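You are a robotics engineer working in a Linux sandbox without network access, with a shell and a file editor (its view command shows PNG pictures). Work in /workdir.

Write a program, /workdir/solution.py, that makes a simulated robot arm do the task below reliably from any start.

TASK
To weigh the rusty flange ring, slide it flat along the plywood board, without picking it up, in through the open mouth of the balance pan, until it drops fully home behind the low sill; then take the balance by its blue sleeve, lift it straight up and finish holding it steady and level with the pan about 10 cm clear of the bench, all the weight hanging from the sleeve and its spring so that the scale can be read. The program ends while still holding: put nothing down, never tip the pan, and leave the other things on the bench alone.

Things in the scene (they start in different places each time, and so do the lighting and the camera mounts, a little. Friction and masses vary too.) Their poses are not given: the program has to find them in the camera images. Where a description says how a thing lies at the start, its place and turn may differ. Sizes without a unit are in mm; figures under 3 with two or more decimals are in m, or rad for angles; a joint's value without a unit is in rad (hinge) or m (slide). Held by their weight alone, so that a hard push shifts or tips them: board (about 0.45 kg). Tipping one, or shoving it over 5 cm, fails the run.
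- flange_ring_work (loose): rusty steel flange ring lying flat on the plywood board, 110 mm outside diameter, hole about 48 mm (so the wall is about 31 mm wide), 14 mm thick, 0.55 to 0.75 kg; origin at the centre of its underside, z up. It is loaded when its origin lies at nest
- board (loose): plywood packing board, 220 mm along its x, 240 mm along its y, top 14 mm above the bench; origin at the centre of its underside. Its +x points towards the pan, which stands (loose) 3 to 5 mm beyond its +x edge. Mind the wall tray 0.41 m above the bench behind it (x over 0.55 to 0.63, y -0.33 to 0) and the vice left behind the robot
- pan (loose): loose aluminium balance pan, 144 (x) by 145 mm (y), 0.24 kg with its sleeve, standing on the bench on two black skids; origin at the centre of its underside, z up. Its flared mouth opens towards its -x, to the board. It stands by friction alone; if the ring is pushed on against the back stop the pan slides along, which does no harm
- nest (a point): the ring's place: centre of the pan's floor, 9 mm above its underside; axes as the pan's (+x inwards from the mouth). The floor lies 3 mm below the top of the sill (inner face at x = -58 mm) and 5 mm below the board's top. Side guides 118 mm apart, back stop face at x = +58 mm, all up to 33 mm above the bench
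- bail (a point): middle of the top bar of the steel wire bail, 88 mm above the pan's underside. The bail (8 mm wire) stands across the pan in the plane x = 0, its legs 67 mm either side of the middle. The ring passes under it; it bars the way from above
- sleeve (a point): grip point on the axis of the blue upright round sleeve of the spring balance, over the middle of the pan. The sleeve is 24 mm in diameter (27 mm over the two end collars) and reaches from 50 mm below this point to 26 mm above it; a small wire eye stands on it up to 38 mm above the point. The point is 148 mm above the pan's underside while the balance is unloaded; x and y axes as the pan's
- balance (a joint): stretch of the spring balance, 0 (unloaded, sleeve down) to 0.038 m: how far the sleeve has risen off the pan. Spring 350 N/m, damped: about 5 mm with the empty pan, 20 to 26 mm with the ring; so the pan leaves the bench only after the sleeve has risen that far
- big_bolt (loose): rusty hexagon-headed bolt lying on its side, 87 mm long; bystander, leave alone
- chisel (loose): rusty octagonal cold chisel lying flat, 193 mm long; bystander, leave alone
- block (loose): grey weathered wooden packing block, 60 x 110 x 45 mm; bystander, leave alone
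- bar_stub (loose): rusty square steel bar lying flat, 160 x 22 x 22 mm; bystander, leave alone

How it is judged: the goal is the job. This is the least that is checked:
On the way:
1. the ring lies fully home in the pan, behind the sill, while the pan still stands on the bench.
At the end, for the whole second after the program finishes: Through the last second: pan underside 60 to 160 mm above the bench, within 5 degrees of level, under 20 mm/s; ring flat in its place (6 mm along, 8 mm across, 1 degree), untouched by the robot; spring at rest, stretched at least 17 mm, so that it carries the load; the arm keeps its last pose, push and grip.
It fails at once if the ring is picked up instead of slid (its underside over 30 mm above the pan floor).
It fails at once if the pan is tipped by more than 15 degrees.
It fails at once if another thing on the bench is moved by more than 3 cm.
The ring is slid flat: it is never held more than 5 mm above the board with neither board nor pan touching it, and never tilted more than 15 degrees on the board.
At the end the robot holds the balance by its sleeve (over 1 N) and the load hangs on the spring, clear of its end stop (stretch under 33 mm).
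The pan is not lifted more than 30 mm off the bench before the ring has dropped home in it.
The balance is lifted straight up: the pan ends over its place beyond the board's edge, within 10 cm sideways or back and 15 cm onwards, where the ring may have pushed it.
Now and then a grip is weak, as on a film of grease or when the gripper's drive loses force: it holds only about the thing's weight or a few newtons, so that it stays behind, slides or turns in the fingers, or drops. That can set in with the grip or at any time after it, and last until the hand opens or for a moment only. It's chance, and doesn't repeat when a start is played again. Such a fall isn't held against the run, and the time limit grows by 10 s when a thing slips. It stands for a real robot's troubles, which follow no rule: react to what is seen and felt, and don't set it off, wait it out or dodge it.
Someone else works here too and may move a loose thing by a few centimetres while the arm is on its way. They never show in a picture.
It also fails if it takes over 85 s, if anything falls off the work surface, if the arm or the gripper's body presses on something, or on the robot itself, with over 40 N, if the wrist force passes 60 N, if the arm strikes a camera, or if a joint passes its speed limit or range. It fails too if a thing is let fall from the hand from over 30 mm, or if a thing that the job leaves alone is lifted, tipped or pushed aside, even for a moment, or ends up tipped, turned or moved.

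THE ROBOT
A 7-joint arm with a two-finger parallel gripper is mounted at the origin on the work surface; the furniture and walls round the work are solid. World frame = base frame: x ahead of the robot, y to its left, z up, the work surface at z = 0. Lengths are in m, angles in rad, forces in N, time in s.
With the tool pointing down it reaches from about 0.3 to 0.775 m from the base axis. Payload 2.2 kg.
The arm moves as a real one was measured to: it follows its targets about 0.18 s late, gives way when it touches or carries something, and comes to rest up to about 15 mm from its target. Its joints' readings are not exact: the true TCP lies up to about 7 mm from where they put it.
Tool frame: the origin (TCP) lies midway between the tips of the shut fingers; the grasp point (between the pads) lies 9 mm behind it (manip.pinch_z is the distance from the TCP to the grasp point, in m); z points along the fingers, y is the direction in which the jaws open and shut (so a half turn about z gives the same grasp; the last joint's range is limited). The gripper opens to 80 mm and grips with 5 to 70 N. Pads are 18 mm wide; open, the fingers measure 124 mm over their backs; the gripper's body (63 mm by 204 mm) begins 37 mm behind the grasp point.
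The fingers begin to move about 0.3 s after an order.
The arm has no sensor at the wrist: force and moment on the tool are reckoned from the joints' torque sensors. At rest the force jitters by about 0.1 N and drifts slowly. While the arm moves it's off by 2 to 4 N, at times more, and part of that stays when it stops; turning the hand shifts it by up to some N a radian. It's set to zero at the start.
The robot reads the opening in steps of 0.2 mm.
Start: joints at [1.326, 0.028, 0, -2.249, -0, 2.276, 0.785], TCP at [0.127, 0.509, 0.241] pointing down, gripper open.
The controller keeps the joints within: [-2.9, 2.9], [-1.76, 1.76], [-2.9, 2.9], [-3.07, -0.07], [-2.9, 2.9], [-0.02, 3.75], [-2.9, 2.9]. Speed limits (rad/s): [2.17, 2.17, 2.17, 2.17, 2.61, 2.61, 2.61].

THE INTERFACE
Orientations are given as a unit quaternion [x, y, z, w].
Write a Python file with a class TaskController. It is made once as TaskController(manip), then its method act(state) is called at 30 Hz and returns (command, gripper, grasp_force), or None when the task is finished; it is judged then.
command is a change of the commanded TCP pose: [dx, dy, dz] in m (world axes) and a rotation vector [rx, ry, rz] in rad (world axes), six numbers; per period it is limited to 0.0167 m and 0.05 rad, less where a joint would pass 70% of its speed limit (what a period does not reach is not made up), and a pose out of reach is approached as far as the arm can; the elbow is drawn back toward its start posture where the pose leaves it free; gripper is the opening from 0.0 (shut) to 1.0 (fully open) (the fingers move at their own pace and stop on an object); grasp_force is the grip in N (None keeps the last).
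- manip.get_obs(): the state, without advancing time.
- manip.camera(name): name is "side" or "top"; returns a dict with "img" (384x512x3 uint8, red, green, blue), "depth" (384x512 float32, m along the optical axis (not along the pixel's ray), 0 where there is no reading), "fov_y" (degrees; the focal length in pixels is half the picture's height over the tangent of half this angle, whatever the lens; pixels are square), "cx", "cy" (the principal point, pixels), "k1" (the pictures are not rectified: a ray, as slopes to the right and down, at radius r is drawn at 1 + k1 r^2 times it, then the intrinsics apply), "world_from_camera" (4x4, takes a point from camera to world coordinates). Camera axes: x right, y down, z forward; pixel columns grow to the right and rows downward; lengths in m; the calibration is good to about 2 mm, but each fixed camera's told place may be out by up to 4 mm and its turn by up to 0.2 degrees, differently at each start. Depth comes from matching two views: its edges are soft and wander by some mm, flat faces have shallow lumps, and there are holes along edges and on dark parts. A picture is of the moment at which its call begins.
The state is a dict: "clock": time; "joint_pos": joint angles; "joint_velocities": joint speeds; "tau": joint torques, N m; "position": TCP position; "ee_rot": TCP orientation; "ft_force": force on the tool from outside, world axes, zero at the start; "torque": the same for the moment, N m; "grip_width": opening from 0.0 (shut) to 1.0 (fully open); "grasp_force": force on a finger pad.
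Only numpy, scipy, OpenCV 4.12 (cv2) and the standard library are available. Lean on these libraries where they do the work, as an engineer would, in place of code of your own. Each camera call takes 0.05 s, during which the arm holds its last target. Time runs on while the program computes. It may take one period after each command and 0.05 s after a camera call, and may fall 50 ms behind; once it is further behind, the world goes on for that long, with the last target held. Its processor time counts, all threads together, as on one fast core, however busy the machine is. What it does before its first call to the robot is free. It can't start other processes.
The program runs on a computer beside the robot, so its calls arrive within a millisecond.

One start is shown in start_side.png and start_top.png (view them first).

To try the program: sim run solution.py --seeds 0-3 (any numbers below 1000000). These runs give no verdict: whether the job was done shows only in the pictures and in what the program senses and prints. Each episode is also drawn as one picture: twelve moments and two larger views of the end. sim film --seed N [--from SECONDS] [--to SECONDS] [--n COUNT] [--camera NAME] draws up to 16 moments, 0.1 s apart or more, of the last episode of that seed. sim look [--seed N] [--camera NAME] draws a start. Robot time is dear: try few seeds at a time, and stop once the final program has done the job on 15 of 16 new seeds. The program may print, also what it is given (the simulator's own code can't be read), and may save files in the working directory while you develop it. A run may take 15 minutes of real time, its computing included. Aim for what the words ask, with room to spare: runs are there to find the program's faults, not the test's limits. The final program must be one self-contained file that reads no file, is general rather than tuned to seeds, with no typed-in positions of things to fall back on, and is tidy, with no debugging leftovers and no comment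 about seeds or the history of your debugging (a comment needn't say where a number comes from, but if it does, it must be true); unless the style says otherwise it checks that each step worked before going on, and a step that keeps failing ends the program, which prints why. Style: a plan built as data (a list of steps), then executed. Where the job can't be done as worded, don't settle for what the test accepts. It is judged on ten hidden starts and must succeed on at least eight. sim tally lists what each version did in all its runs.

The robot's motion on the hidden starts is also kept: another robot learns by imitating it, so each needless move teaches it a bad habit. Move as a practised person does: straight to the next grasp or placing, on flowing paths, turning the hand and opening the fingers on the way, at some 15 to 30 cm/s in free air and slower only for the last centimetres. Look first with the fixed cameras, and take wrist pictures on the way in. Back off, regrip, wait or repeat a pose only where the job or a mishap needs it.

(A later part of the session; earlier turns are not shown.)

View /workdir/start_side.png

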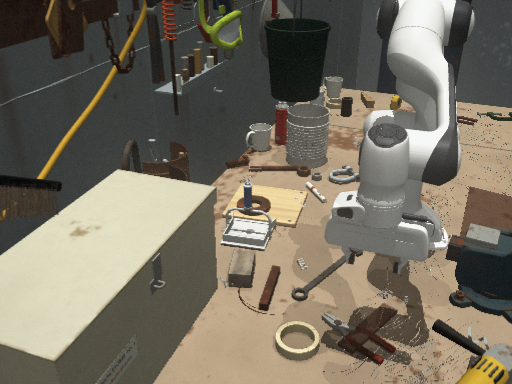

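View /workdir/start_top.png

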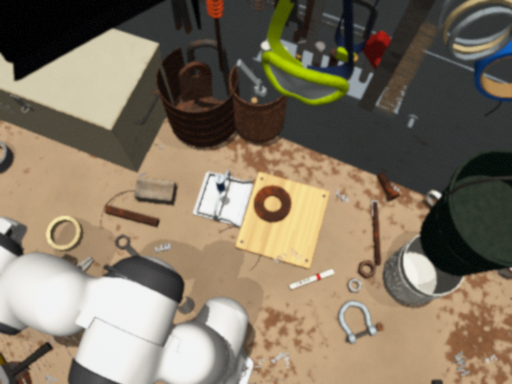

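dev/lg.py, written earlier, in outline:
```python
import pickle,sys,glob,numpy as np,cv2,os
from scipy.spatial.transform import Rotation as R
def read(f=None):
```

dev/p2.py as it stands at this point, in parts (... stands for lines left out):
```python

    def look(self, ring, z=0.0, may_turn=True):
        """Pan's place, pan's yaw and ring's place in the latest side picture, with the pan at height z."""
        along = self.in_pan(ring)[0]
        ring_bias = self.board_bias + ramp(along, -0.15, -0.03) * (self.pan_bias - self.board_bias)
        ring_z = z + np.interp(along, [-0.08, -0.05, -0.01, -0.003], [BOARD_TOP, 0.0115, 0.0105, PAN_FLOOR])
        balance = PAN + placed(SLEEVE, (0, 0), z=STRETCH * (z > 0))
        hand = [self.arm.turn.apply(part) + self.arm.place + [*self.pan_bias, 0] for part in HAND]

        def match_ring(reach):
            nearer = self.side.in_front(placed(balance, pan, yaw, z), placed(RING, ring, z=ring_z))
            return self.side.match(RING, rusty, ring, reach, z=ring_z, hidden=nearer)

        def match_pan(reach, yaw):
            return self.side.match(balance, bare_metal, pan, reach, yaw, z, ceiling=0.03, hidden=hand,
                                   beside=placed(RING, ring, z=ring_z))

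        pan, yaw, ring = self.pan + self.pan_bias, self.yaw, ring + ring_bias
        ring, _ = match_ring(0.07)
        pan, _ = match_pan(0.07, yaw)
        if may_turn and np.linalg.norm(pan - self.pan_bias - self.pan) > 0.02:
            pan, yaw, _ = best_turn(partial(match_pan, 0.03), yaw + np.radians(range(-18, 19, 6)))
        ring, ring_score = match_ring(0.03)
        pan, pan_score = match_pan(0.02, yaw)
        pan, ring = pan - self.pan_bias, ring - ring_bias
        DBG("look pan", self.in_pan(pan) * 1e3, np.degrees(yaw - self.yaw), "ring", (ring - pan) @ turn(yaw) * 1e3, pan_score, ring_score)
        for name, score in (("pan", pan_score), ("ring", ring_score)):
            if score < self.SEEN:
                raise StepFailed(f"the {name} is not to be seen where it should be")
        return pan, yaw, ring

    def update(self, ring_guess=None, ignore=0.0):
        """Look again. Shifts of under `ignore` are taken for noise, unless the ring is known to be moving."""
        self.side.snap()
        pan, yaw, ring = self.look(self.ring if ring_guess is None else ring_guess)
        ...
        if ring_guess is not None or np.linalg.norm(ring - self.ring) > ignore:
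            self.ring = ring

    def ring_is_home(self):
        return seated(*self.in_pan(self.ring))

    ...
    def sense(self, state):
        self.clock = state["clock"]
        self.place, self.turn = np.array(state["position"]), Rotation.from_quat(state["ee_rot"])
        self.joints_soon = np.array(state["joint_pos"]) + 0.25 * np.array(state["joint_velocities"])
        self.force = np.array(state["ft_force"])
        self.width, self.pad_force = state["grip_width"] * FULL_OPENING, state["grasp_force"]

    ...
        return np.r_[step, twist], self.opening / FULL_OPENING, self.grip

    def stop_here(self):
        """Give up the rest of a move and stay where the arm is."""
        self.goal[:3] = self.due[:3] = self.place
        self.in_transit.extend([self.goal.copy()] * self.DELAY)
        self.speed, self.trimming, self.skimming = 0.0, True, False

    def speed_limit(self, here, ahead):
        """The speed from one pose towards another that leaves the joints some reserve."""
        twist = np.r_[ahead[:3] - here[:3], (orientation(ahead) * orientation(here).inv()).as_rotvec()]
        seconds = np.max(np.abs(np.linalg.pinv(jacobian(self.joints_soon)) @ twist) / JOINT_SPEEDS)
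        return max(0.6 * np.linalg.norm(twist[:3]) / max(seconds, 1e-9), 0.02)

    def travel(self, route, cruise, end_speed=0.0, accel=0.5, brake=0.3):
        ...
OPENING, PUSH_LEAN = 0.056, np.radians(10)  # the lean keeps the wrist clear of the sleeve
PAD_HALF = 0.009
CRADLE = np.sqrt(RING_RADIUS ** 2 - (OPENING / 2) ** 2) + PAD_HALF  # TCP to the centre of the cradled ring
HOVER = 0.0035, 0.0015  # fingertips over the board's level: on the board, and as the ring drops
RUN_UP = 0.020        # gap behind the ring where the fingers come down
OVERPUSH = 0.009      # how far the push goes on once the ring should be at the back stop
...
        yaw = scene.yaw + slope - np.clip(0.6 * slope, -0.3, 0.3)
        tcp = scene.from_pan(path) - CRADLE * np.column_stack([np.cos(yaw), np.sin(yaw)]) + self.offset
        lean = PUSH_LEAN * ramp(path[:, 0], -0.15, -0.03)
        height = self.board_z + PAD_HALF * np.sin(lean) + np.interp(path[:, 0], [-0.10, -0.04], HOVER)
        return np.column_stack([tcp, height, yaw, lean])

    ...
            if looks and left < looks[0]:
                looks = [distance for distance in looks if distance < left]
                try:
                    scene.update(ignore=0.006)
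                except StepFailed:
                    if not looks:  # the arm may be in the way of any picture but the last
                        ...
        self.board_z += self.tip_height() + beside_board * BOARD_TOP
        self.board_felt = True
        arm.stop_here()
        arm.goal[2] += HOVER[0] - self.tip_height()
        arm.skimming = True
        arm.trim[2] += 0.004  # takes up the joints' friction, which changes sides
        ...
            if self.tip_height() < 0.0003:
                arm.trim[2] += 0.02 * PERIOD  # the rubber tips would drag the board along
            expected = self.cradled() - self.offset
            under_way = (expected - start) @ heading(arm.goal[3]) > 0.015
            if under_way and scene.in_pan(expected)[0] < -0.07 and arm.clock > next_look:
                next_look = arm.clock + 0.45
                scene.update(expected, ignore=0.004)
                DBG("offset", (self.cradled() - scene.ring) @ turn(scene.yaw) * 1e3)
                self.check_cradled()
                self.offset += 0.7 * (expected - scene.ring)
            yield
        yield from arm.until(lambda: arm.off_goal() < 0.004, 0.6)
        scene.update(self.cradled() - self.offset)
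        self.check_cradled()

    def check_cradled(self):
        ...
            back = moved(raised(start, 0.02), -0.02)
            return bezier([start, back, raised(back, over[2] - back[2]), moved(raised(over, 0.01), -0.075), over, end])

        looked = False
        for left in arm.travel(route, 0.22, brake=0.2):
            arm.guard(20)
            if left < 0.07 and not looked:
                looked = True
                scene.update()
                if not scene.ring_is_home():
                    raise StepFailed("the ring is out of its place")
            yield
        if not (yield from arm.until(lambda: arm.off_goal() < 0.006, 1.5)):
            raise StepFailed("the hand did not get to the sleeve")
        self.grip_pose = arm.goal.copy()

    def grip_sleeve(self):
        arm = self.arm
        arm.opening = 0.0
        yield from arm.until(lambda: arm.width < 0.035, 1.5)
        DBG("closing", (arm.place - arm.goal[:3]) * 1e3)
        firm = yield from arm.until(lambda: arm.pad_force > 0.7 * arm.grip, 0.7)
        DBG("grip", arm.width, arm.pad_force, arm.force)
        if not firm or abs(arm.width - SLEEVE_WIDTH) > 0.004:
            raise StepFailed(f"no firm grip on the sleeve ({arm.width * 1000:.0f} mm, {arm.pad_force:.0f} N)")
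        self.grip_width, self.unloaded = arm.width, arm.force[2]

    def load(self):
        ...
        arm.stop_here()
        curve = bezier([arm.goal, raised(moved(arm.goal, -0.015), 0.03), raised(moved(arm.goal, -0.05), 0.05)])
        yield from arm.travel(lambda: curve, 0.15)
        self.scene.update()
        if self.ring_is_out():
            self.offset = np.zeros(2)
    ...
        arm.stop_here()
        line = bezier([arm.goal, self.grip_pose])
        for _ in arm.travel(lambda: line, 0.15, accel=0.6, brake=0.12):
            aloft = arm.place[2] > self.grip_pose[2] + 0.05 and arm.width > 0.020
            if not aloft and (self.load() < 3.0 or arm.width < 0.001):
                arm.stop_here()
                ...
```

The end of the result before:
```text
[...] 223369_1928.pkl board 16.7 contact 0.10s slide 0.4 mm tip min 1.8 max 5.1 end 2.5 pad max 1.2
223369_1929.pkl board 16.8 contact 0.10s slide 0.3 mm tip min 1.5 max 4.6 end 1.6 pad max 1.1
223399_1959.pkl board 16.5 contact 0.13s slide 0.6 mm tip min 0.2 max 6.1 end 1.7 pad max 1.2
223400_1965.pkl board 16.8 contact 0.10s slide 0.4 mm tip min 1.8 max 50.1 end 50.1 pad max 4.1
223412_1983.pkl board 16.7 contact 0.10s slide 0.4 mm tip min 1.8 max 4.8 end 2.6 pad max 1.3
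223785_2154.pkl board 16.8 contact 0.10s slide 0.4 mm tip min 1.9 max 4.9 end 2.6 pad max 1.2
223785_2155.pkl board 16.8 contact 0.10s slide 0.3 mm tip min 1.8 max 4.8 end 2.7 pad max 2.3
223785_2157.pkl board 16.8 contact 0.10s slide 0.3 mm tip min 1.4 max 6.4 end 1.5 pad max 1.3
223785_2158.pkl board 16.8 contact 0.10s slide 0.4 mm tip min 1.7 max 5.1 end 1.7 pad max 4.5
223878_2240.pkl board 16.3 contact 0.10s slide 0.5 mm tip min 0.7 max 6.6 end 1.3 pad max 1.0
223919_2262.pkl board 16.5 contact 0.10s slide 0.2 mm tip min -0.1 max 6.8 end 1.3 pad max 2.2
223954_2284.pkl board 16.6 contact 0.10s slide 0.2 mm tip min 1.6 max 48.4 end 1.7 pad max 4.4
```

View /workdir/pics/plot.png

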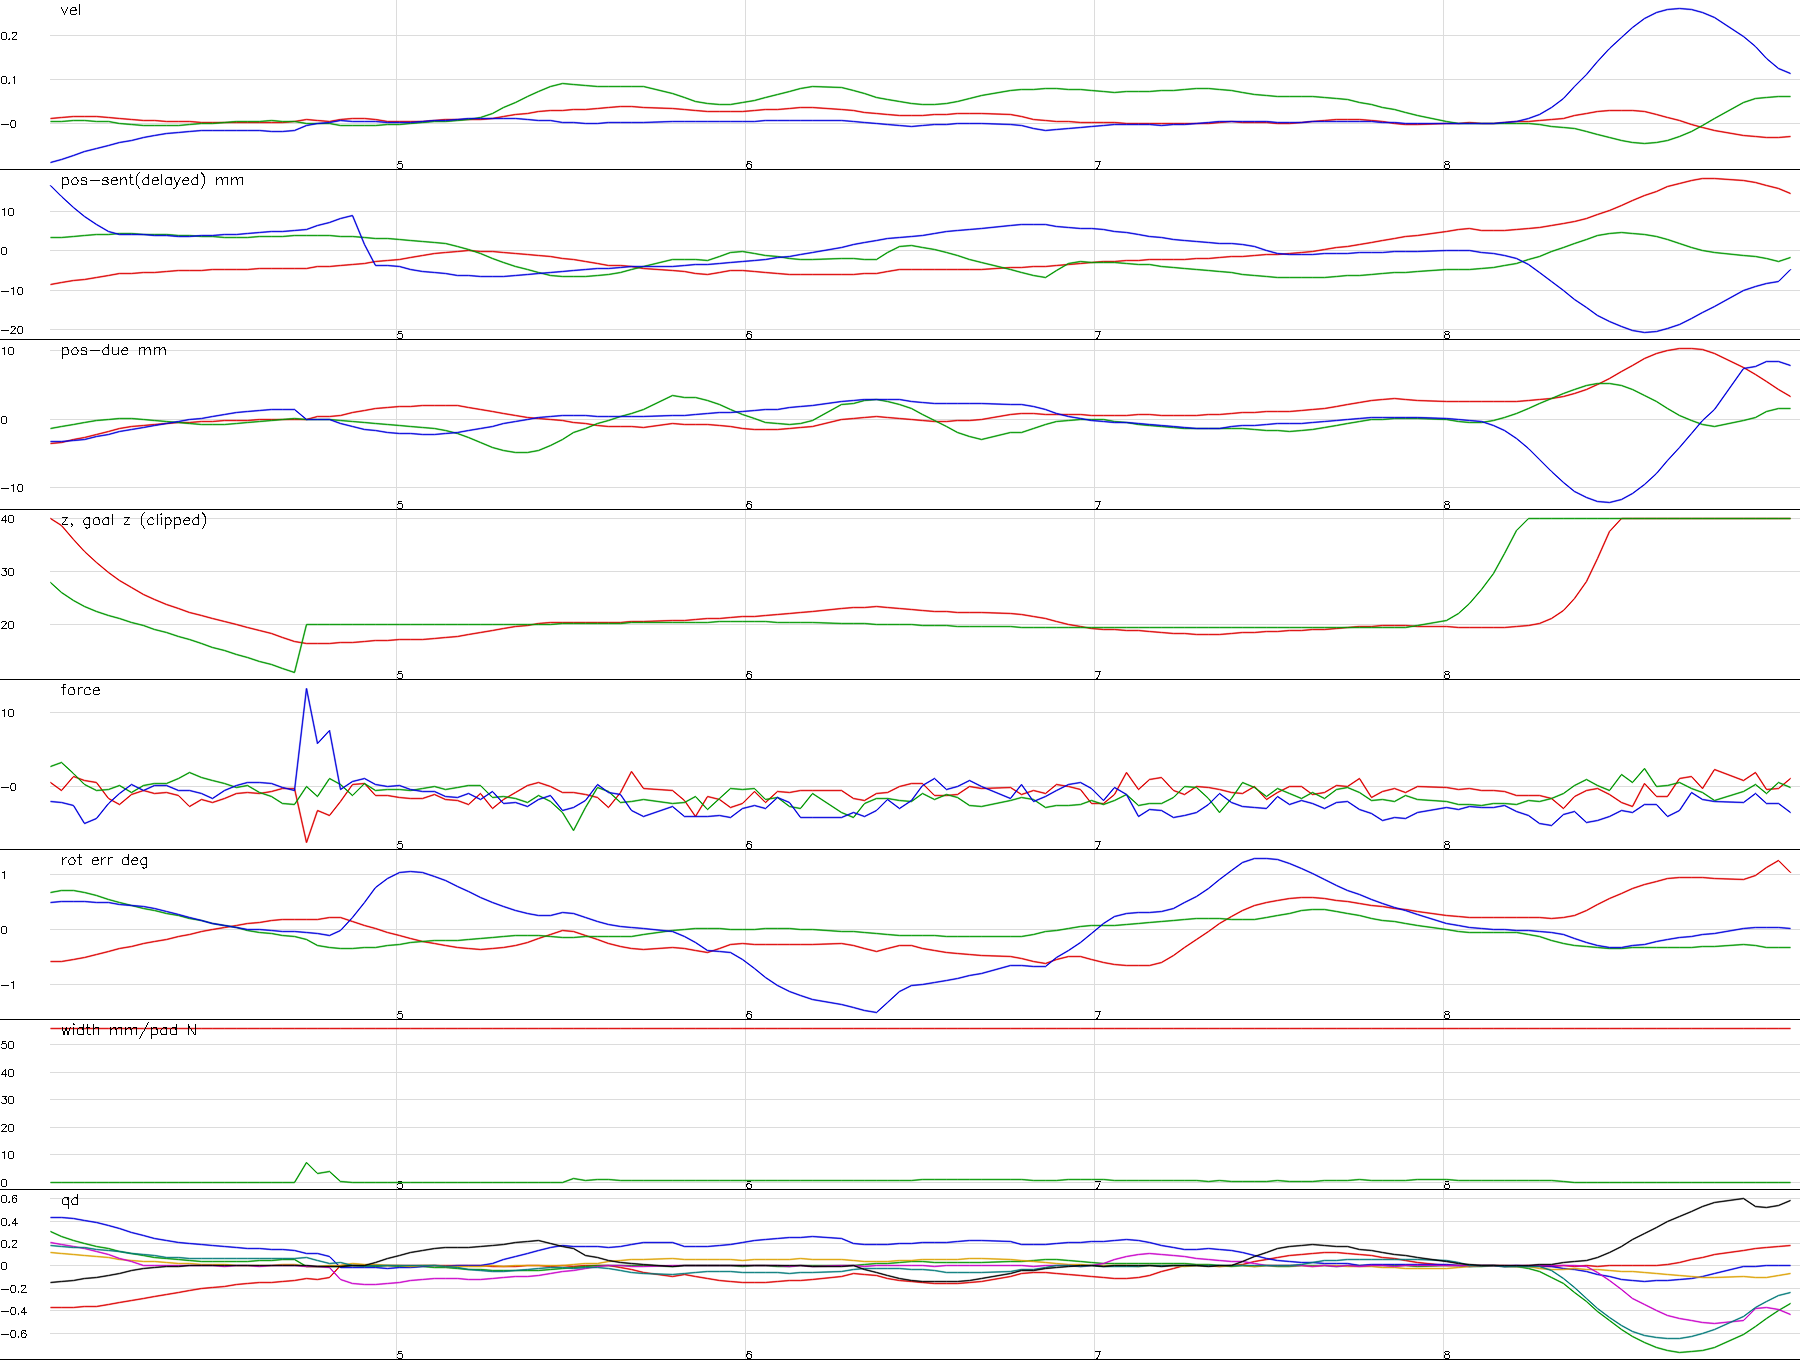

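```bash
cd /workdir/dev; python3 - <<'E'
def rep(a,b):
    global s
    assert a in s,a
    s=s.replace(a,b)
s=open('p2.py').read()
i=s.index("        along = self.in_pan(ring)[0]\n");j=s.index("        DBG(\"look pan\"")
s=s[:i]+'''        balance = PAN + placed(SLEEVE, (0, 0), z=STRETCH * (z > 0))
        hand = [self.arm.turn.apply(part) + self.arm.place + [*self.pan_bias, 0] for part in HAND]
        pan, yaw, ring = self.pan + self.pan_bias, self.yaw, ring + self.pan_bias

        def ring_along():
            return (ring - pan) @ heading(yaw)

        def ring_z():
            return z + np.interp(ring_along(), [-0.08, -0.05, -0.01, -0.003], [BOARD_TOP, 0.0115, 0.0105, PAN_FLOOR])

        def match_ring(reach):
            nearer = self.side.in_front(placed(balance, pan, yaw, z), placed(RING, ring, z=ring_z()))
            return self.side.match(RING, rusty, ring, reach, z=ring_z(), hidden=nearer)

        def match_pan(reach, yaw):
            return self.side.match(balance, bare_metal, pan, reach, yaw, z, ceiling=0.03, hidden=hand,
                                   beside=placed(RING, ring, z=ring_z()))

        ring, _ = match_ring(0.07)
        pan, _ = match_pan(0.07, yaw)
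        if may_turn and np.linalg.norm(pan - self.pan_bias - self.pan) > 0.02:
            pan, yaw, _ = best_turn(partial(match_pan, 0.03), yaw + np.radians(range(-18, 19, 6)))
        ring, ring_score = match_ring(0.03)
        pan, pan_score = match_pan(0.02, yaw)
        ring_bias = self.board_bias + ramp(ring_along(), -0.15, -0.03) * (self.pan_bias - self.board_bias)
        pan, ring = pan - self.pan_bias, ring - ring_bias
'''+s[j:]
rep('''        self.joints_soon = np.array(state["joint_pos"]) + 0.25 * np.array(state["joint_velocities"])
''','''        self.joints, self.joint_speeds = np.array(state["joint_pos"]), np.array(state["joint_velocities"])
''')
rep('''        """Give up the rest of a move and stay where the arm is."""
        self.goal[:3] = self.due[:3] = self.place
''','''        """Give up the rest of a move and come to rest about where the arm is."""
        self.due[:3] = self.place
        self.goal[:3] = self.place + self.EASE * jacobian(self.joints)[:3] @ self.joint_speeds
''')
rep('''        seconds = np.max(np.abs(np.linalg.pinv(jacobian(self.joints_soon)) @ twist) / JOINT_SPEEDS)
''','''        joints_soon = self.joints + 0.25 * self.joint_speeds
        seconds = np.max(np.abs(np.linalg.pinv(jacobian(joints_soon)) @ twist) / JOINT_SPEEDS)
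''')
rep("arm.goal[2] += HOVER[0] - self.tip_height()","arm.goal[:3] = arm.place + [0, 0, HOVER[0] - self.tip_height()]")
rep("HOVER = 0.0035, 0.0015","HOVER = 0.0033, 0.002");rep("[-0.10, -0.04], HOVER","[-0.08, -0.02], HOVER")
rep('''            under_way = (expected - start) @ heading(arm.goal[3]) > 0.015
            if under_way and scene.in_pan(expected)[0] < -0.07 and arm.clock > next_look:
                next_look = arm.clock + 0.45
                scene.update(expected, ignore=0.004)
                DBG("offset", (self.cradled() - scene.ring) @ turn(scene.yaw) * 1e3)
                self.check_cradled()
                self.offset += 0.7 * (expected - scene.ring)
''','''            if (expected - start) @ heading(arm.goal[3]) > 0.015:
                scene.ring = expected
                if scene.in_pan(expected)[0] < -PAN_HALF and arm.clock > next_look:
                    next_look = arm.clock + 0.45
                    scene.update(pan_noise=0.004)
                    DBG("offset", (self.cradled() - scene.ring) @ turn(scene.yaw) * 1e3)
                    self.check_cradled()
                    self.offset += 0.7 * (expected - scene.ring)
''')
rep("        scene.update(self.cradled() - self.offset)\n","        scene.update()\n")
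i=s.index("    def update(self");j=s.index("    def ring_is_home")
s=s[:i]+'''    def update(self, pan_noise=0.0, ring_noise=0.0):
        """Look again; a thing keeps its place unless it has shifted by more than its noise."""
        self.side.snap()
        pan, yaw, ring = self.look(self.ring)
        if np.linalg.norm(pan - self.pan) > pan_noise:
            self.pan, self.yaw = pan, yaw
        if np.linalg.norm(ring - self.ring) > ring_noise:
            self.ring = ring

'''+s[j:]
rep("scene.update(ignore=0.006)","scene.update(pan_noise=0.004, ring_noise=0.006)")
i=s.index("        looked = False");j=s.index("        if not (yield from arm.until(lambda: arm.off_goal() < 0.006")
s=s[:i]+'''        looks = [(0.07, 0.0), (0.015, 0.005)]  # distance left, and the least shift of the pan to follow
        for left in arm.travel(route, 0.22, brake=0.2):
            arm.guard(20)
            if looks and left < looks[0][0]:
                scene.update(pan_noise=looks[0][1])
                looks = [look for look in looks if look[0] < left]
                if not scene.ring_is_home():
                    raise StepFailed("the ring is out of its place")
            yield
'''+s[j:]
rep("        arm.opening = 0.0\n","        arm.opening, self.unloaded = 0.0, arm.force[2]\n")
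rep("self.grip_width, self.unloaded = arm.width, arm.force[2]","self.grip_width = arm.width")
rep("+ 0.05 and arm.width > 0.020","+ 0.05 and arm.width > 0.020 and arm.pad_force > 0.3")
open('p2.py','w').write(s)
E
OMP_NUM_THREADS=1 python3 replay.py > /tmp/r.txt; awk '/ms $/{print $(NF-2), $(NF-1)}' /tmp/r.txt | sort -n | head -3;  grep -E "reach for|hold" /tmp/r.txt | awk '{for(i=1;i<=NF;i++) if($i=="ring") printf "%s ", $(i+1)}'; echo; grep -A16 223954 /tmp/r.txt; OMP_NUM_THREADS=1 python3 mc.py "range(8)"; cat p1.py p2.py | grep -v "DBG(" > ../solution.py; cat ../solution.py; python3 - <<'E'
from lg import *
for f in sorted(glob.glob('../data/log_223[78]*')):
    S,C=read(f);print(np.round([s[1]['ft_force'][2] for s in S[-14:]],1))
E
```

```text
0.59 0.90
0.76 0.88
0.78 0.88
5.7 6.8 6.0 6.9 5.2 6.6 5.8 7.7 4.3 5.6 4.8 5.2 5.5 6.9 5.1 7.3 4.5 4.8 4.8 5.1 4.8 5.3 4.6 4.4 5.1 6.2 5.9 6.8 4.1 5.7 3.9 4.7 4.6 6.0 5.2 5.3 5.5 5.8 6.6 5.4 5.4 2.6 3.3 -6.1 -6.0 4.4 5.8 
223954_2284.pkl [473.7  72.2] 79.3 ring [-217.8   -8.9] bias [-2.7  0.7] [-2.2  2.3] [220.3 243. ] 0.28 top 0.97 0.80 side 0.92 0.92 102 ms
   3.82 reach beh pan  -0.2   0.0  0.0 ring -217.7  -8.7                 0.92 0.92 25ms 
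   6.23 slide the pan  -0.2   0.0  0.0 ring -199.6  -1.9 off  -2.0  -5.8 0.92 0.93 26ms 
   6.72 slide the pan  -0.5  -0.0  0.0 ring -164.0  -0.9 off  -3.0  -5.9 0.93 0.95 24ms 
   7.20 slide the pan  -0.0  -0.2  0.0 ring -129.8  -0.4 off  -1.6  -6.0 0.94 0.93 26ms 
   7.68 slide the pan  -0.1  -0.3  0.0 ring  -97.3   0.6 off  -0.9  -6.5 0.94 0.95 25ms 
   9.60 slide the pan  -0.0  -0.3  0.0 ring   -6.7   5.7 off -52.9 -14.3 0.89 0.85 25ms 
  10.45 reach for pan   0.3  -0.3  0.0 ring   -6.1   5.9                 0.89 0.88 25ms 
  11.30 reach for pan   0.3  -0.1  0.0 ring   -6.0   5.7                 0.89 0.88 25ms 
  11.35 reach beh pan   0.3  -0.3  0.0 ring   -5.9   5.9                 0.89 0.88 25ms 
  12.17 reach beh pan  -0.0  -0.4  0.0 ring   -5.8   6.0                 0.89 0.88 25ms 
  12.68 reach beh pan   0.3  -0.1  0.0 ring   -6.2   5.7                 0.88 0.88 25ms 
  14.07 slide the pan   7.5   0.6  0.0 ring    4.8   5.5 off  -3.0  -7.5 0.89 0.89 25ms 
  14.92 reach for pan  11.2   0.8  0.0 ring    4.4   5.6                 0.87 0.90 25ms 
  18.53 hold it s pan  17.0   9.7  0.0 ring    5.8   6.3                 0.82 0.90 27ms 
 0 pan [ 0.47 -0.04] ring [-160.   52.] T14.3 pk 0.79 feel for  sl 71 env 60 wr 17 ring 13 sl2  0 sl3  0 lift the  [ 0.63 -0.01  0.22] zmax 6.6 lean [0. 0.]
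 1 pan [ 0.49 -0.02] ring [-212.  -40.] T14.8 pk 0.84 reach beh sl 25 env 11 wr 14 ring 13 sl2  0 sl3  0 slide the [ 0.63 -0.35  0.13] zmax 3.9 lean [0. 0.]
 2 pan [0.49 0.07] ring [-170.   33.] T13.8 pk 0.84 feel for  sl 77 env 35 wr 77 ring 14 sl2  0 sl3  0 lift the  [0.62 0.09 0.2 ] zmax 6.4 lean [-25.   0.]
 3 pan [0.49 0.06] ring [-198.   26.] T14.2 pk 0.84 feel for  sl 67 env 42 wr 80 ring 14 sl2  0 sl3  0 reach for [0.64 0.03 0.1 ] zmax 6.5 lean [-25.   0.]
 4 pan [0.46 0.09] ring [-170.    1.] T13.6 pk 0.72 feel for  sl 30 env 33 wr 76 ring 15 sl2  0 sl3  0 lift the  [0.59 0.16 0.2 ] zmax 4.3 lean [0. 0.]
 5 pan [0.48 0.03] ring [-175.   25.] T14.2 pk 0.71 feel for  sl 30 env 30 wr 53 ring 14 sl2  0 sl3  0 lift the  [0.61 0.11 0.21] zmax 4.5 lean [0. 0.]
 6 pan [0.47 0.01] ring [-153.   16.] T13.7 pk 0.75 feel for  sl 46 env 53 wr 48 ring 14 sl2  0 sl3  0 lift the  [0.62 0.09 0.2 ] zmax 4.6 lean [0. 0.]
 7 pan [0.5  0.06] ring [-180.    7.] T14.1 pk 0.67 feel for  sl 75 env 20 wr 76 ring 15 sl2  0 sl3  0 lift the  [0.62 0.09 0.2 ] zmax 5.4 lean [-25.   0.]
"""Slide the flange ring into the balance pan, then lift the balance by its sleeve.

The ring is pushed from behind with the two spread fingertips, which cradle it like a
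V-block. The hand then rises to the sleeve, grips it from above and lifts it.
The job is written down in PLAN, near the end of the file.
"""
from collections import Counter, deque
from dataclasses import dataclass
from functools import partial
from itertools import pairwise, product
from typing import Callable

import cv2
import numpy as np
from scipy.interpolate import BPoly, make_interp_spline
from scipy.spatial import KDTree
from scipy.spatial.transform import Rotation

cv2.setNumThreads(1)

# Sizes of the things, m. Heights are above the bench.
RING_RADIUS, HOLE_RADIUS, RING_THICKNESS = 0.055, 0.024, 0.014
BOARD_SIZE, BOARD_TOP = np.array([0.220, 0.240]), 0.014
PAN_HALF, PAN_FLOOR, PAN_WALL_TOP = 0.072, 0.009, 0.033
BACK_STOP, SIDE_GUIDE, MOUTH_HALF = 0.058, 0.059, 0.069
BAIL_TOP, BAIL_HALF = 0.088, 0.067
SLEEVE_POINT, SLEEVE_WIDTH = 0.148, 0.024
STRETCH = 0.023  # of the spring, with the ring in the pan
RING_HOME = BACK_STOP - RING_RADIUS


class StepFailed(Exception):
    """A step's check did not pass."""


# ------------------------------------------------------------------ geometry

def turn(yaw):
    return np.array([[np.cos(yaw), -np.sin(yaw)], [np.sin(yaw), np.cos(yaw)]])


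def heading(yaw):
    return turn(yaw)[:, 0]


def ramp(x, low, high):
    return np.clip((x - low) / (high - low), 0.0, 1.0)


def limited(vector, most):
    return vector * min(1.0, most / max(np.linalg.norm(vector), 1e-12))


def prism(outline, bottom, top):
    return np.array([[x, y, z] for z in (bottom, top) for x, y in outline])


def box(xs, ys, zs):
    return prism(list(product(xs, ys)), *zs)


def circle(radius, count=24):
    angles = np.linspace(0.0, 2 * np.pi, count + 1)
    return radius * np.column_stack([np.cos(angles), np.sin(angles)])


def placed(solids, xy, yaw=0.0, z=0.0):
    return [np.column_stack([s[:, :2] @ turn(yaw).T + xy, s[:, 2] + z]) for s in solids]


# Each thing is a list of convex solids, given by their corners.
RING = [prism([*circle(RING_RADIUS)[i:i + 2], *circle(HOLE_RADIUS)[i:i + 2]], 0.0, RING_THICKNESS)
        for i in range(24)]
PAN = [box((-PAN_HALF, PAN_HALF), (-0.066, 0.066), (0.005, PAN_FLOOR)),
       box((BACK_STOP, BACK_STOP + 0.004), (-0.063, 0.063), (PAN_FLOOR, PAN_WALL_TOP))]
PAN += [prism([(x, side * (y + thick)) for x, y in ends for thick in (0.0, 0.004)], PAN_FLOOR, PAN_WALL_TOP)
        for side in (-1, 1)
        for ends in pairwise([(BACK_STOP, SIDE_GUIDE), (-0.035, SIDE_GUIDE), (-PAN_HALF, MOUTH_HALF)])]
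PAN += [np.vstack([box((-0.0035, 0.0035), (side * y - 0.0035, side * y + 0.0035), (z - 0.0035, z + 0.0035))
                   for y, z in ends])
        for side in (-1, 1)
        for ends in pairwise([(BAIL_HALF, PAN_FLOOR), (BAIL_HALF, 0.062), (0.059, 0.080), (0.041, BAIL_TOP),
                              (0.0, BAIL_TOP)])]
SLEEVE = [prism(circle(0.0125), BAIL_TOP, SLEEVE_POINT + 0.028)]
HAND = [box((-0.042, 0.042), (-0.112, 0.112), (-0.125, -0.036)), prism(circle(0.10), -0.30, -0.11),
        box((-0.020, 0.020), (-0.055, 0.055), (-0.050, 0.005))]  # in the tool frame, with room to spare


# ---------------------------------------------------------------- perception

# Evidence that a pixel shows a thing, from its log colour relative to the bench's.
def rusty(r, g, b):
    return r - 1.15 * g  # red and dark; a shadow is only dark


def plywood(r, g, b):
    return 2 * g - r - b


def bare_metal(r, g, b):
    return b - r


def peak(values):
    """Index of the maximum, to a fraction of a sample."""
    i = int(np.argmax(values))
    if not 0 < i < len(values) - 1:
        return float(i)
    before, at, after = values[i - 1:i + 2]
    return i + 0.5 * (after - before) / max(2 * at - before - after, 1e-9)


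def grown(mask, pixels):
    disc = cv2.getStructuringElement(cv2.MORPH_ELLIPSE, (2 * pixels + 1,) * 2)
    return cv2.dilate(mask.astype(np.uint8), disc) > 0


def correlate(image, template):
    return cv2.matchTemplate(image.astype(np.float32), template.astype(np.float32), cv2.TM_CCORR)


class Camera:
    """A fixed camera: its latest picture, and the fitting of silhouettes to it."""

    def __init__(self, manip, name):
        self.manip, self.name = manip, name
        shot = manip.camera(name)
        rows, cols = shot["depth"].shape
        self.size = np.array([cols, rows])
        self.focal = rows / 2 / np.tan(np.radians(shot["fov_y"]) / 2)
        self.centre, self.k1 = np.array([shot["cx"], shot["cy"]]), shot["k1"]
        self.axes, self.eye = shot["world_from_camera"][:3, :3], shot["world_from_camera"][:3, 3]
        drawn = (np.dstack(np.meshgrid(np.arange(cols), np.arange(rows))) - self.centre) / self.focal
        radii = np.linspace(0.0, 0.9, 200)
        stretch = 1 + self.k1 * radii ** 2
        slopes = drawn / np.interp(np.linalg.norm(drawn, axis=2), radii * stretch, stretch)[..., None]
        self.rays = slopes @ self.axes[:, :2].T + self.axes[:, 2]
        self.load(shot)

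    def load(self, shot):
        self.img, self.depth = shot["img"], np.where(shot["depth"] > 0, shot["depth"], np.nan)
        sparse = np.s_[::3, ::3]
        self.bench_colour = np.median(self.img[sparse][np.abs(self.points(sparse)[..., 2]) < 0.010], axis=0)

    def snap(self):
        self.load(self.manip.camera(self.name))

    def points(self, area=np.s_[:, :]):
        return self.eye + self.rays[area] * self.depth[area][..., None]

    def colours(self, area=np.s_[:, :]):
        return np.moveaxis(np.log((self.img[area] + 4.0) / (self.bench_colour + 4.0)), 2, 0)

    def project(self, points):
        local = (points - self.eye) @ self.axes
        slopes = local[:, :2] / local[:, 2:]
        return slopes * (1 + self.k1 * np.sum(slopes ** 2, axis=1, keepdims=True)) * self.focal + self.centre

    def range_to(self, corners):
        return np.linalg.norm(corners.mean(axis=0) - self.eye)

    def in_front(self, parts, solids):
        """Those of the parts that can hide some of the thing made of `solids`."""
        thing = np.vstack(solids)
        return [part for part in parts if self.range_to(part) < self.range_to(thing) + 0.01
                and part[:, 2].max() > thing[:, 2].mean()]

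    def silhouette(self, solids, low, high):
        """How much of each pixel from `low` up to `high` the solids cover."""
        fine = 4
        canvas = np.zeros((high - low)[::-1] * fine, np.uint8)
        for corners in solids:
            spots = (self.project(corners) - low + 0.5) * fine - 0.5
            cv2.fillConvexPoly(canvas, cv2.convexHull(np.rint(spots * 16).astype(np.int32)), 255, shift=4)
        return cv2.resize(canvas, tuple(high - low), interpolation=cv2.INTER_AREA) / 255

    def match(self, solids, evidence, guess, reach, yaw=0.0, z=0.0, ceiling=0.04, hidden=(), beside=()):
        """Shift a thing's silhouette about `guess` to fit the picture; returns its place and the correlation.

        The thing stands at height z. Pixels are left out where the solids in `hidden` show, and where
        something other than the thing rises `ceiling` above z. The solids in `beside` do not look like
        the thing, and cover those of its parts that are further from the camera.
        """
        parts = placed(solids, guess, yaw, z)
        corners = np.vstack(parts)
        outline = self.project(corners)
        search = max(int(reach * self.focal / self.range_to(corners)), 2)
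        low = np.maximum(outline.min(axis=0).astype(int) - 5, search)
        high = np.minimum(outline.max(axis=0).astype(int) + 7, self.size - search)
        wide = low - search, high + search
        area = np.s_[wide[0][1]:wide[1][1], wide[0][0]:wide[1][0]]

        points = self.points(area)
        extent = np.linalg.norm(corners[:, :2] - guess, axis=1).max()
        other = (points[..., 2] > z + ceiling) & (np.linalg.norm(points[..., :2] - guess, axis=2) > extent)
        other = grown(other, 2) | (grown(other, 5) & np.isnan(points[..., 2]))
        clear = ~other & (self.silhouette(hidden, *wide) < 0.05)
        if not clear.any():
            return guess, 0.0
        signs = evidence(*self.colours(area))
        level = max(np.percentile(signs[clear], 95), 0.15)  # glare washes the colours out
        seen = ramp(signs / level, 0.35, 0.7) * ~(points[..., 2] < z - 0.06)

        shape = self.silhouette(parts, low, high)
        layers = [(clear, shape)]
        if beside:
            lapped = self.silhouette(beside, *wide)
            nearer = self.in_front(parts, beside)
            layers = [(clear * (1 - lapped), shape), (clear * lapped, self.silhouette(nearer, low, high))]
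        window = grown(shape > 0.5, 4)
        count, s, ss = (correlate(clear * seen ** power, window) for power in (0, 1, 2))
        t, tt, st = (sum(correlate(weight * seen ** a, layer ** b) for weight, layer in layers)
                     for a, b in ((0, 1), (0, 2), (1, 1)))
        count = np.maximum(count, 1.0)
        score = (st - s * t / count) / np.sqrt(np.maximum((ss - s * s / count) * (tt - t * t / count), 100.0))
        score[t < 0.15 * shape.sum()] = 0.0

        row, col = np.unravel_index(np.argmax(score), score.shape)
        shift = np.array([peak(score[row]), peak(score[:, col])]) - search
        middle = corners.mean(axis=0)
        pixels_per_metre = (self.project(middle + 0.01 * np.eye(3)[:2]) - self.project(middle[None])) / 0.01
        return guess + np.linalg.solve(pixels_per_metre.T, shift), float(score[row, col])


def find_board(top):
    """Centre of the board and the direction of its x axis (either way round)."""
    low_lying = ~(top.points()[..., 2] > BOARD_TOP + 0.03)
    signs = cv2.blur(plywood(*top.colours()), (3, 3)) * low_lying
    mask = (signs > 0.45 * np.percentile(signs, 98.5)).astype(np.uint8)
    mask = cv2.morphologyEx(mask, cv2.MORPH_OPEN, np.ones((3, 3), np.uint8))
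    outlines, _ = cv2.findContours(mask, cv2.RETR_EXTERNAL, cv2.CHAIN_APPROX_NONE)
    for outline in sorted(outlines, key=cv2.contourArea, reverse=True)[:5]:
        rays = top.rays[outline[:, 0, 1], outline[:, 0, 0]]
        edge = top.eye[:2] + rays[:, :2] * (BOARD_TOP - top.eye[2]) / rays[:, 2:]
        corners = cv2.boxPoints(cv2.minAreaRect(edge.astype(np.float32))).astype(float)
        short, long = sorted(np.diff(corners[:3], axis=0), key=np.linalg.norm)
        if np.allclose(np.linalg.norm([short, long], axis=1), BOARD_SIZE, atol=0.02):
            return corners.mean(axis=0), np.arctan2(short[1], short[0])
    raise StepFailed("the board is not in sight")


def best_turn(match, yaws):
    """The place, yaw and score of the best of match(yaw), between the evenly spaced yaws."""
    yaw = np.interp(peak([match(yaw)[1] for yaw in yaws]), np.arange(len(yaws)), yaws)
    place, score = match(yaw)
    return place, yaw, score


def seated(along, across):
    """Whether a ring seen here, in the pan's frame, is home. One left on the sill shows further back."""
    return -0.001 < along < 0.015 and abs(across) < 0.012


class Scene:
    """Where the things are, in the top camera's idea of the world.

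    The top camera makes the survey. The arm then hides the work from it, so the side
    camera follows the ring and the pan, corrected by how the two differed in the survey.
    """

    SEEN = 0.55  # least correlation of a fit that is believed

    def __init__(self, manip, arm):
        self.arm = arm
        top, self.side = Camera(manip, "top"), Camera(manip, "side")
        board, axis = find_board(top)

        def match_pan(guess, reach, yaw):
            return top.match(PAN + SLEEVE, bare_metal, guess, reach, yaw)

        beyond = BOARD_SIZE[0] / 2 + PAN_HALF
        (pan, _), yaw = max(((match_pan(board + beyond * heading(end), 0.05, end), end % (2 * np.pi))
                             for end in (axis, axis + np.pi)), key=lambda found: found[0][1])
        self.pan, self.yaw, pan_score = best_turn(partial(match_pan, pan, 0.01), yaw + np.radians(range(-6, 7, 3)))
        ring, _ = top.match(RING, rusty, board, 0.10, z=BOARD_TOP)
< truncated lines 303-520 >
...ring drops
RUN_UP = 0.020        # gap behind the ring where the fingers come down
OVERPUSH = 0.009      # how far the push goes on once the ring should be at the back stop
GRIP_ABOVE = 0.010    # grasp point over the sleeve's grip point, so that the palm clears the eye
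LIFT = 0.100
GRASPS = np.radians([(0, 0), (0, -10), (-25, 0), (-25, 10), (-45, 0), (-45, 10), (-45, 20), (-60, 20)])  # swivel, lean
HAND_SHAPE = [(list(product((-0.032, 0.0, 0.032), (-0.102, 0.102), (-0.046, -0.08, -0.11))), 0.0),
              ([(0, 0, -z) for z in (0.15, 0.19, 0.23, 0.27)], 0.045)]  # tool-frame points and their radius


class Job:
    """The steps of the job: generators that yield once a period and raise StepFailed."""

    def __init__(self, manip, arm):
        self.manip, self.arm, self.scene = manip, arm, None
        self.offset = np.zeros(2)  # the arm's readings minus the camera's, for the same spot
        self.board_z = BOARD_TOP  # the board's top in the arm's readings
        self.board_felt = False
        self.grip_pose = None
        self.grip_width, self.unloaded = SLEEVE_WIDTH, 0.0

    # Which steps are still needed.

    def unsurveyed(self):
        return self.scene is None

    def ring_is_out(self):
        return not self.scene.ring_is_home()

    def always(self):
        return True

    # Routes.

    def push_route(self, ring):
        """Hand poses that take a ring from `ring` round to the pan's axis and along it, home."""
        scene = self.scene
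        x, y = scene.in_pan(ring)
        if x < -PAN_HALF - 0.02:
            for bend in np.arange(max(-0.10, x + 0.01), x - 0.04, -0.005):
                path = bezier([(x, y), (bend, 0.0), (max(bend, x) + 0.05, 0.0)], 40)
                gap = np.hypot(path[:, 0] + PAN_HALF, np.abs(path[:, 1]) - MOUTH_HALF) - RING_RADIUS
                if gap.min() >= min(0.010, gap[0] - 0.001):
                    break
        else:
            path = np.linspace((min(x, 0.0) - 0.002, y), (min(x, 0.0), y), 40)
        path = np.vstack([path[0] + limited((path[0] - path[1]) * 1e6, RUN_UP), path,
                          np.linspace(path[-1], (RING_HOME + OVERPUSH, 0.0), 20)[1:]])
        slope = np.arctan2(*np.gradient(path, axis=0).T[::-1])
        yaw = scene.yaw + slope - np.clip(0.6 * slope, -0.3, 0.3)
        tcp = scene.from_pan(path) - CRADLE * np.column_stack([np.cos(yaw), np.sin(yaw)]) + self.offset
        lean = PUSH_LEAN * ramp(path[:, 0], -0.15, -0.03)
        height = self.board_z + PAD_HALF * np.sin(lean) + np.interp(path[:, 0], [-0.08, -0.02], HOVER)
        return np.column_stack([tcp, height, yaw, lean])

    def tip_height(self):
        """Height of the fingertips' lowest edge over the board."""
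        return self.arm.place[2] - PAD_HALF * abs(self.arm.turn.apply([1, 0, 0])[2]) - self.board_z

    def cradled(self):
        """Where a ring lying against both fingers is, in the arm's readings."""
        forward = self.arm.turn.apply([1, 0, 0])[:2]
        return self.arm.place[:2] + CRADLE * forward / np.linalg.norm(forward)

    def sleeve_pose(self, swivel, lean):
        height = SLEEVE_POINT + GRIP_ABOVE + self.board_z - BOARD_TOP
        pose = np.array([*(self.scene.pan + self.offset), height, self.scene.yaw + swivel, lean])
        pose[:3] += orientation(pose).apply([0, 0, self.manip.pinch_z])
        return pose

    def choose_grasp(self):
        """The plainest grasp that keeps hand and wrist clear of the clutter all through the lift."""
        def room(grasp):
            pose = self.sleeve_pose(*grasp)
            rises = np.linspace(0, LIFT + STRETCH, 3)[:, None, None] * [0, 0, 1]
            gaps = [self.scene.clutter.query(pose[:3] + orientation(pose).apply(spots) + rises, k=[6])[0].min() - radius
                    for spots, radius in HAND_SHAPE]
            return min(*gaps, 0.025)

        return max(GRASPS, key=room)

    # Steps.

    def survey(self):
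        self.scene = Scene(self.manip, self.arm)
        yield

    def reach_behind_ring(self):
        arm, scene = self.arm, self.scene
        start = arm.goal.copy()
        arm.opening = OPENING

        def route():
            end = raised(self.push_route(scene.ring)[0], 0.0 if self.board_felt else 0.005)
            middle = (start + end) / 2
            middle[:2] *= 0.97 * (np.hypot(*start[:2]) + np.hypot(*end[:2])) / 2 / np.hypot(*middle[:2])
            middle[2:] = start[2], *end[3:]
            drop = start[2] - end[2]
            above = raised(end, 0.9 * drop)
            above[:2] *= 1 - 0.4 * drop
            return bezier([start, middle, above, raised(end, 0.55 * drop), end])

        looks = [0.24, 0.09, 0.02]
        for left in arm.travel(route, 0.28, end_speed=0.02, brake=0.22):
            arm.guard(20)
            if looks and left < looks[0]:
                looks = [distance for distance in looks if distance < left]
                try:
                    scene.update(pan_noise=0.004, ring_noise=0.006)
                except StepFailed:
                    if not looks:  # the arm may be in the way of any picture but the last
                        raise
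            yield

    def feel_for_board(self):
        arm = self.arm
        if self.board_felt:
            return
        felt = deque([arm.force[2]], maxlen=10)
        while arm.pad_force < 0.5 and arm.force[2] < np.median(felt) + 4.5:
            if arm.goal[2] < -0.020:
                raise StepFailed("no surface under the fingers")
            felt.append(arm.force[2])
            arm.goal[2] -= 0.02 * PERIOD
            yield
        if self.tip_height() > 0.008:
            raise StepFailed("the fingers came down on something")
        beside_board = self.tip_height() < -0.008
        self.board_z += self.tip_height() + beside_board * BOARD_TOP
        self.board_felt = True
        arm.stop_here()
        arm.goal[:3] = arm.place + [0, 0, HOVER[0] - self.tip_height()]
        arm.skimming = True
        arm.trim[2] += 0.004  # takes up the joints' friction, which changes sides
        if not (yield from arm.until(lambda: self.tip_height() > 0.0005, 2.0)):
            raise StepFailed("the fingers did not come clear of the board")

    def push_along(self, route):
        """Push the ring along the route, steering by where the camera sees it and the pan."""
        arm, scene = self.arm, self.scene
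        start, next_look = scene.ring, 0.0
        for _ in arm.travel(route, 0.08, accel=0.25, brake=0.1):
            arm.guard(25)
            if self.tip_height() < 0.0003:
                arm.trim[2] += 0.02 * PERIOD  # the rubber tips would drag the board along
            expected = self.cradled() - self.offset
            if (expected - start) @ heading(arm.goal[3]) > 0.015:
                scene.ring = expected
                if scene.in_pan(expected)[0] < -PAN_HALF and arm.clock > next_look:
                    next_look = arm.clock + 0.45
                    scene.update(pan_noise=0.004)
                    self.check_cradled()
                    self.offset += 0.7 * (expected - scene.ring)
            yield
        yield from arm.until(lambda: arm.off_goal() < 0.004, 0.6)
        scene.update()
        self.check_cradled()

    def check_cradled(self):
        if np.linalg.norm(self.cradled() - self.scene.ring) > 0.022:
            raise StepFailed("the ring has left the fingers")

    def slide_ring_home(self):
        """Home means that the ring is seen in its place and has nudged the pan by the back stop."""
        arm, scene = self.arm, self.scene
        ring, pan = scene.ring, scene.pan
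        arm.skimming = True
        yield from self.push_along(lambda: self.push_route(ring))
        for _ in range(3):
            if scene.ring_is_home() and scene.in_pan(pan)[0] < -0.002:
                beyond_home = scene.in_pan(self.cradled() - self.offset)[0] - RING_HOME
                self.offset += beyond_home * heading(scene.yaw)
                arm.skimming = False
                return
            further = np.clip(RING_HOME - scene.in_pan(scene.ring)[0], 0.0, 0.015) + 0.004
            line = bezier([arm.goal, moved(arm.goal, further)])
            yield from self.push_along(lambda: line)
        raise StepFailed("the ring does not drop home")

    def reach_sleeve(self):
        arm, scene = self.arm, self.scene
        start, grasp = arm.goal.copy(), self.choose_grasp()

        def route():
            end = self.sleeve_pose(*grasp)
            over = raised(end, 0.014 - 0.06 * min(end[4], 0.0))
            if start[2] > end[2] + 0.035 or np.linalg.norm(start[:2] - end[:2]) < 0.03:
                level = raised(end, max(start[2] - end[2], 0.0))
                return bezier([start, level, level, end])
            back = moved(raised(start, 0.02), -0.02)
            return bezier([start, back, raised(back, over[2] - back[2]), moved(raised(over, 0.01), -0.075), over, end])

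        looks = [(0.07, 0.0), (0.015, 0.005)]  # distance left, and the least shift of the pan to follow
        for left in arm.travel(route, 0.22, brake=0.2):
            arm.guard(20)
            if looks and left < looks[0][0]:
                scene.update(pan_noise=looks[0][1])
                looks = [look for look in looks if look[0] < left]
                if not scene.ring_is_home():
                    raise StepFailed("the ring is out of its place")
            yield
        if not (yield from arm.until(lambda: arm.off_goal() < 0.006, 1.5)):
            raise StepFailed("the hand did not get to the sleeve")
        self.grip_pose = arm.goal.copy()

    def grip_sleeve(self):
        arm = self.arm
        arm.opening, self.unloaded = 0.0, arm.force[2]
        yield from arm.until(lambda: arm.width < 0.035, 1.5)
        firm = yield from arm.until(lambda: arm.pad_force > 0.7 * arm.grip, 0.7)
        if not firm or abs(arm.width - SLEEVE_WIDTH) > 0.004:
            raise StepFailed(f"no firm grip on the sleeve ({arm.width * 1000:.0f} mm, {arm.pad_force:.0f} N)")
        self.grip_width = arm.width

    def load(self):
        return self.unloaded - self.arm.force[2]

    def check_grip(self):
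        arm = self.arm
        if arm.pad_force < 0.4 * arm.grip or abs(arm.width - self.grip_width) > 0.002:
            raise StepFailed(f"the grip is giving way ({arm.width * 1000:.0f} mm, {arm.pad_force:.0f} N)")

    def lift(self):
        arm = self.arm
        line = bezier([self.grip_pose, raised(self.grip_pose, LIFT + STRETCH)])
        for _ in arm.travel(lambda: line, 0.15, accel=0.3, brake=0.2):
            self.check_grip()
            arm.guard(30)
            yield

    def hold_steady(self):
        arm, scene = self.arm, self.scene
        track, deadline = deque(maxlen=12), arm.clock + 3.0
        while len(track) < track.maxlen or np.linalg.norm(np.ptp(track, axis=0)) > 0.001:
            self.check_grip()
            if arm.clock > deadline:
                raise StepFailed("the arm does not come to rest")
            if arm.off_goal() < 0.005:
                arm.trimming = False
            track.append(arm.place)
            yield
        if self.load() < 4.0:
            raise StepFailed("the weight is not on the hand")
        scene.check_hanging(LIFT)
        yield
        self.check_grip()

    # Ways out of a mishap.

    def look_again(self):
        yield from self.arm.until(lambda: False, 0.3)

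    def back_off(self):
        arm = self.arm
        arm.stop_here()
        curve = bezier([arm.goal, raised(moved(arm.goal, -0.015), 0.03), raised(moved(arm.goal, -0.05), 0.05)])
        yield from arm.travel(lambda: curve, 0.15)
        self.scene.update()
        if self.ring_is_out():
            self.offset = np.zeros(2)

    def let_go(self):
        """Stand the balance back on the bench, if any of it is still in the fingers, and open them."""
        arm = self.arm
        arm.stop_here()
        line = bezier([arm.goal, self.grip_pose])
        for _ in arm.travel(lambda: line, 0.15, accel=0.6, brake=0.12):
            aloft = arm.place[2] > self.grip_pose[2] + 0.05 and arm.width > 0.020 and arm.pad_force > 0.3
            if not aloft and (self.load() < 3.0 or arm.width < 0.001):
                arm.stop_here()
                break
            yield
        arm.opening = OPENING
        if not (yield from arm.until(lambda: arm.width > 0.045, 2.0)):
            raise StepFailed("the fingers do not open")
        self.scene.update()
        if self.ring_is_out():
            yield from self.back_off()


@dataclass(frozen=True)
class Step:
    name: str
    do: Callable
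    needed: Callable
    recover: Callable


PLAN = [
    Step("survey the bench", Job.survey, Job.unsurveyed, Job.look_again),
    Step("reach behind the ring", Job.reach_behind_ring, Job.ring_is_out, Job.back_off),
    Step("feel for the board", Job.feel_for_board, Job.ring_is_out, Job.back_off),
    Step("slide the ring home", Job.slide_ring_home, Job.ring_is_out, Job.back_off),
    Step("reach for the sleeve", Job.reach_sleeve, Job.always, Job.back_off),
    Step("grip the sleeve", Job.grip_sleeve, Job.always, Job.let_go),
    Step("lift the balance", Job.lift, Job.always, Job.let_go),
    Step("hold it steady", Job.hold_steady, Job.always, Job.let_go),
]
MAX_TRIES = 4


class TaskController:
    """Executes PLAN. After a failed step and its recovery, it goes through what is still needed."""

    def __init__(self, manip):
        self.manip = manip
        self.arm = Arm(manip.get_obs())
        self.periods = self.execute(Job(manip, self.arm))

    def execute(self, job):
        failures, todo = Counter(), deque(PLAN)
        while todo:
            step = self.step = todo.popleft()
            try:
                if step.needed(job):
                    yield from step.do(job)
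            except StepFailed as why:
                failures[step] += 1
                print(f"{self.arm.clock:.1f} s: '{step.name}' failed: {why}")
                if failures[step] == MAX_TRIES:
                    print(f"Giving up: '{step.name}' failed {MAX_TRIES} times.")
                    return
                try:
                    yield from step.recover(job)
                except StepFailed as why:
                    print(f"Giving up: no recovery from '{step.name}': {why}")
                    return
                todo = deque(PLAN)
        print(f"{self.arm.clock:.1f} s: the loaded balance hangs steady from its sleeve.")

    def act(self, state):
        self.arm.sense(state)
        try:
            next(self.periods)
        except StopIteration:
            return None
        return self.arm.command()
[-8.3 -8.5 -8.3 -8.2 -7.7 -7.9 -7.6 -7.8 -8.  -7.8 -7.7 -7.8 -7.9 -7.7]
[-12.8 -12.9 -12.7 -13.1 -13.4 -13.7 -13.7 -13.6 -13.4 -13.4 -13.5 -13.4
 -13.4 -13.4]
[-8.1 -7.9 -7.3 -8.  -8.3 -8.8 -9.  -9.  -9.2 -9.  -8.9 -8.9 -8.8 -8.7]
[-8.3 -8.2 -7.8 -8.1 -7.9 -7.9 -8.2 -8.3 -8.2 -8.3 -8.2 -8.2 -8.2 -8.4]
[-7.7 -7.3 -7.1 -6.6 -6.8 -6.7 -7.  -7.  -7.  -7.2 -7.1 -7.3 -7.2 -7.1]
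```

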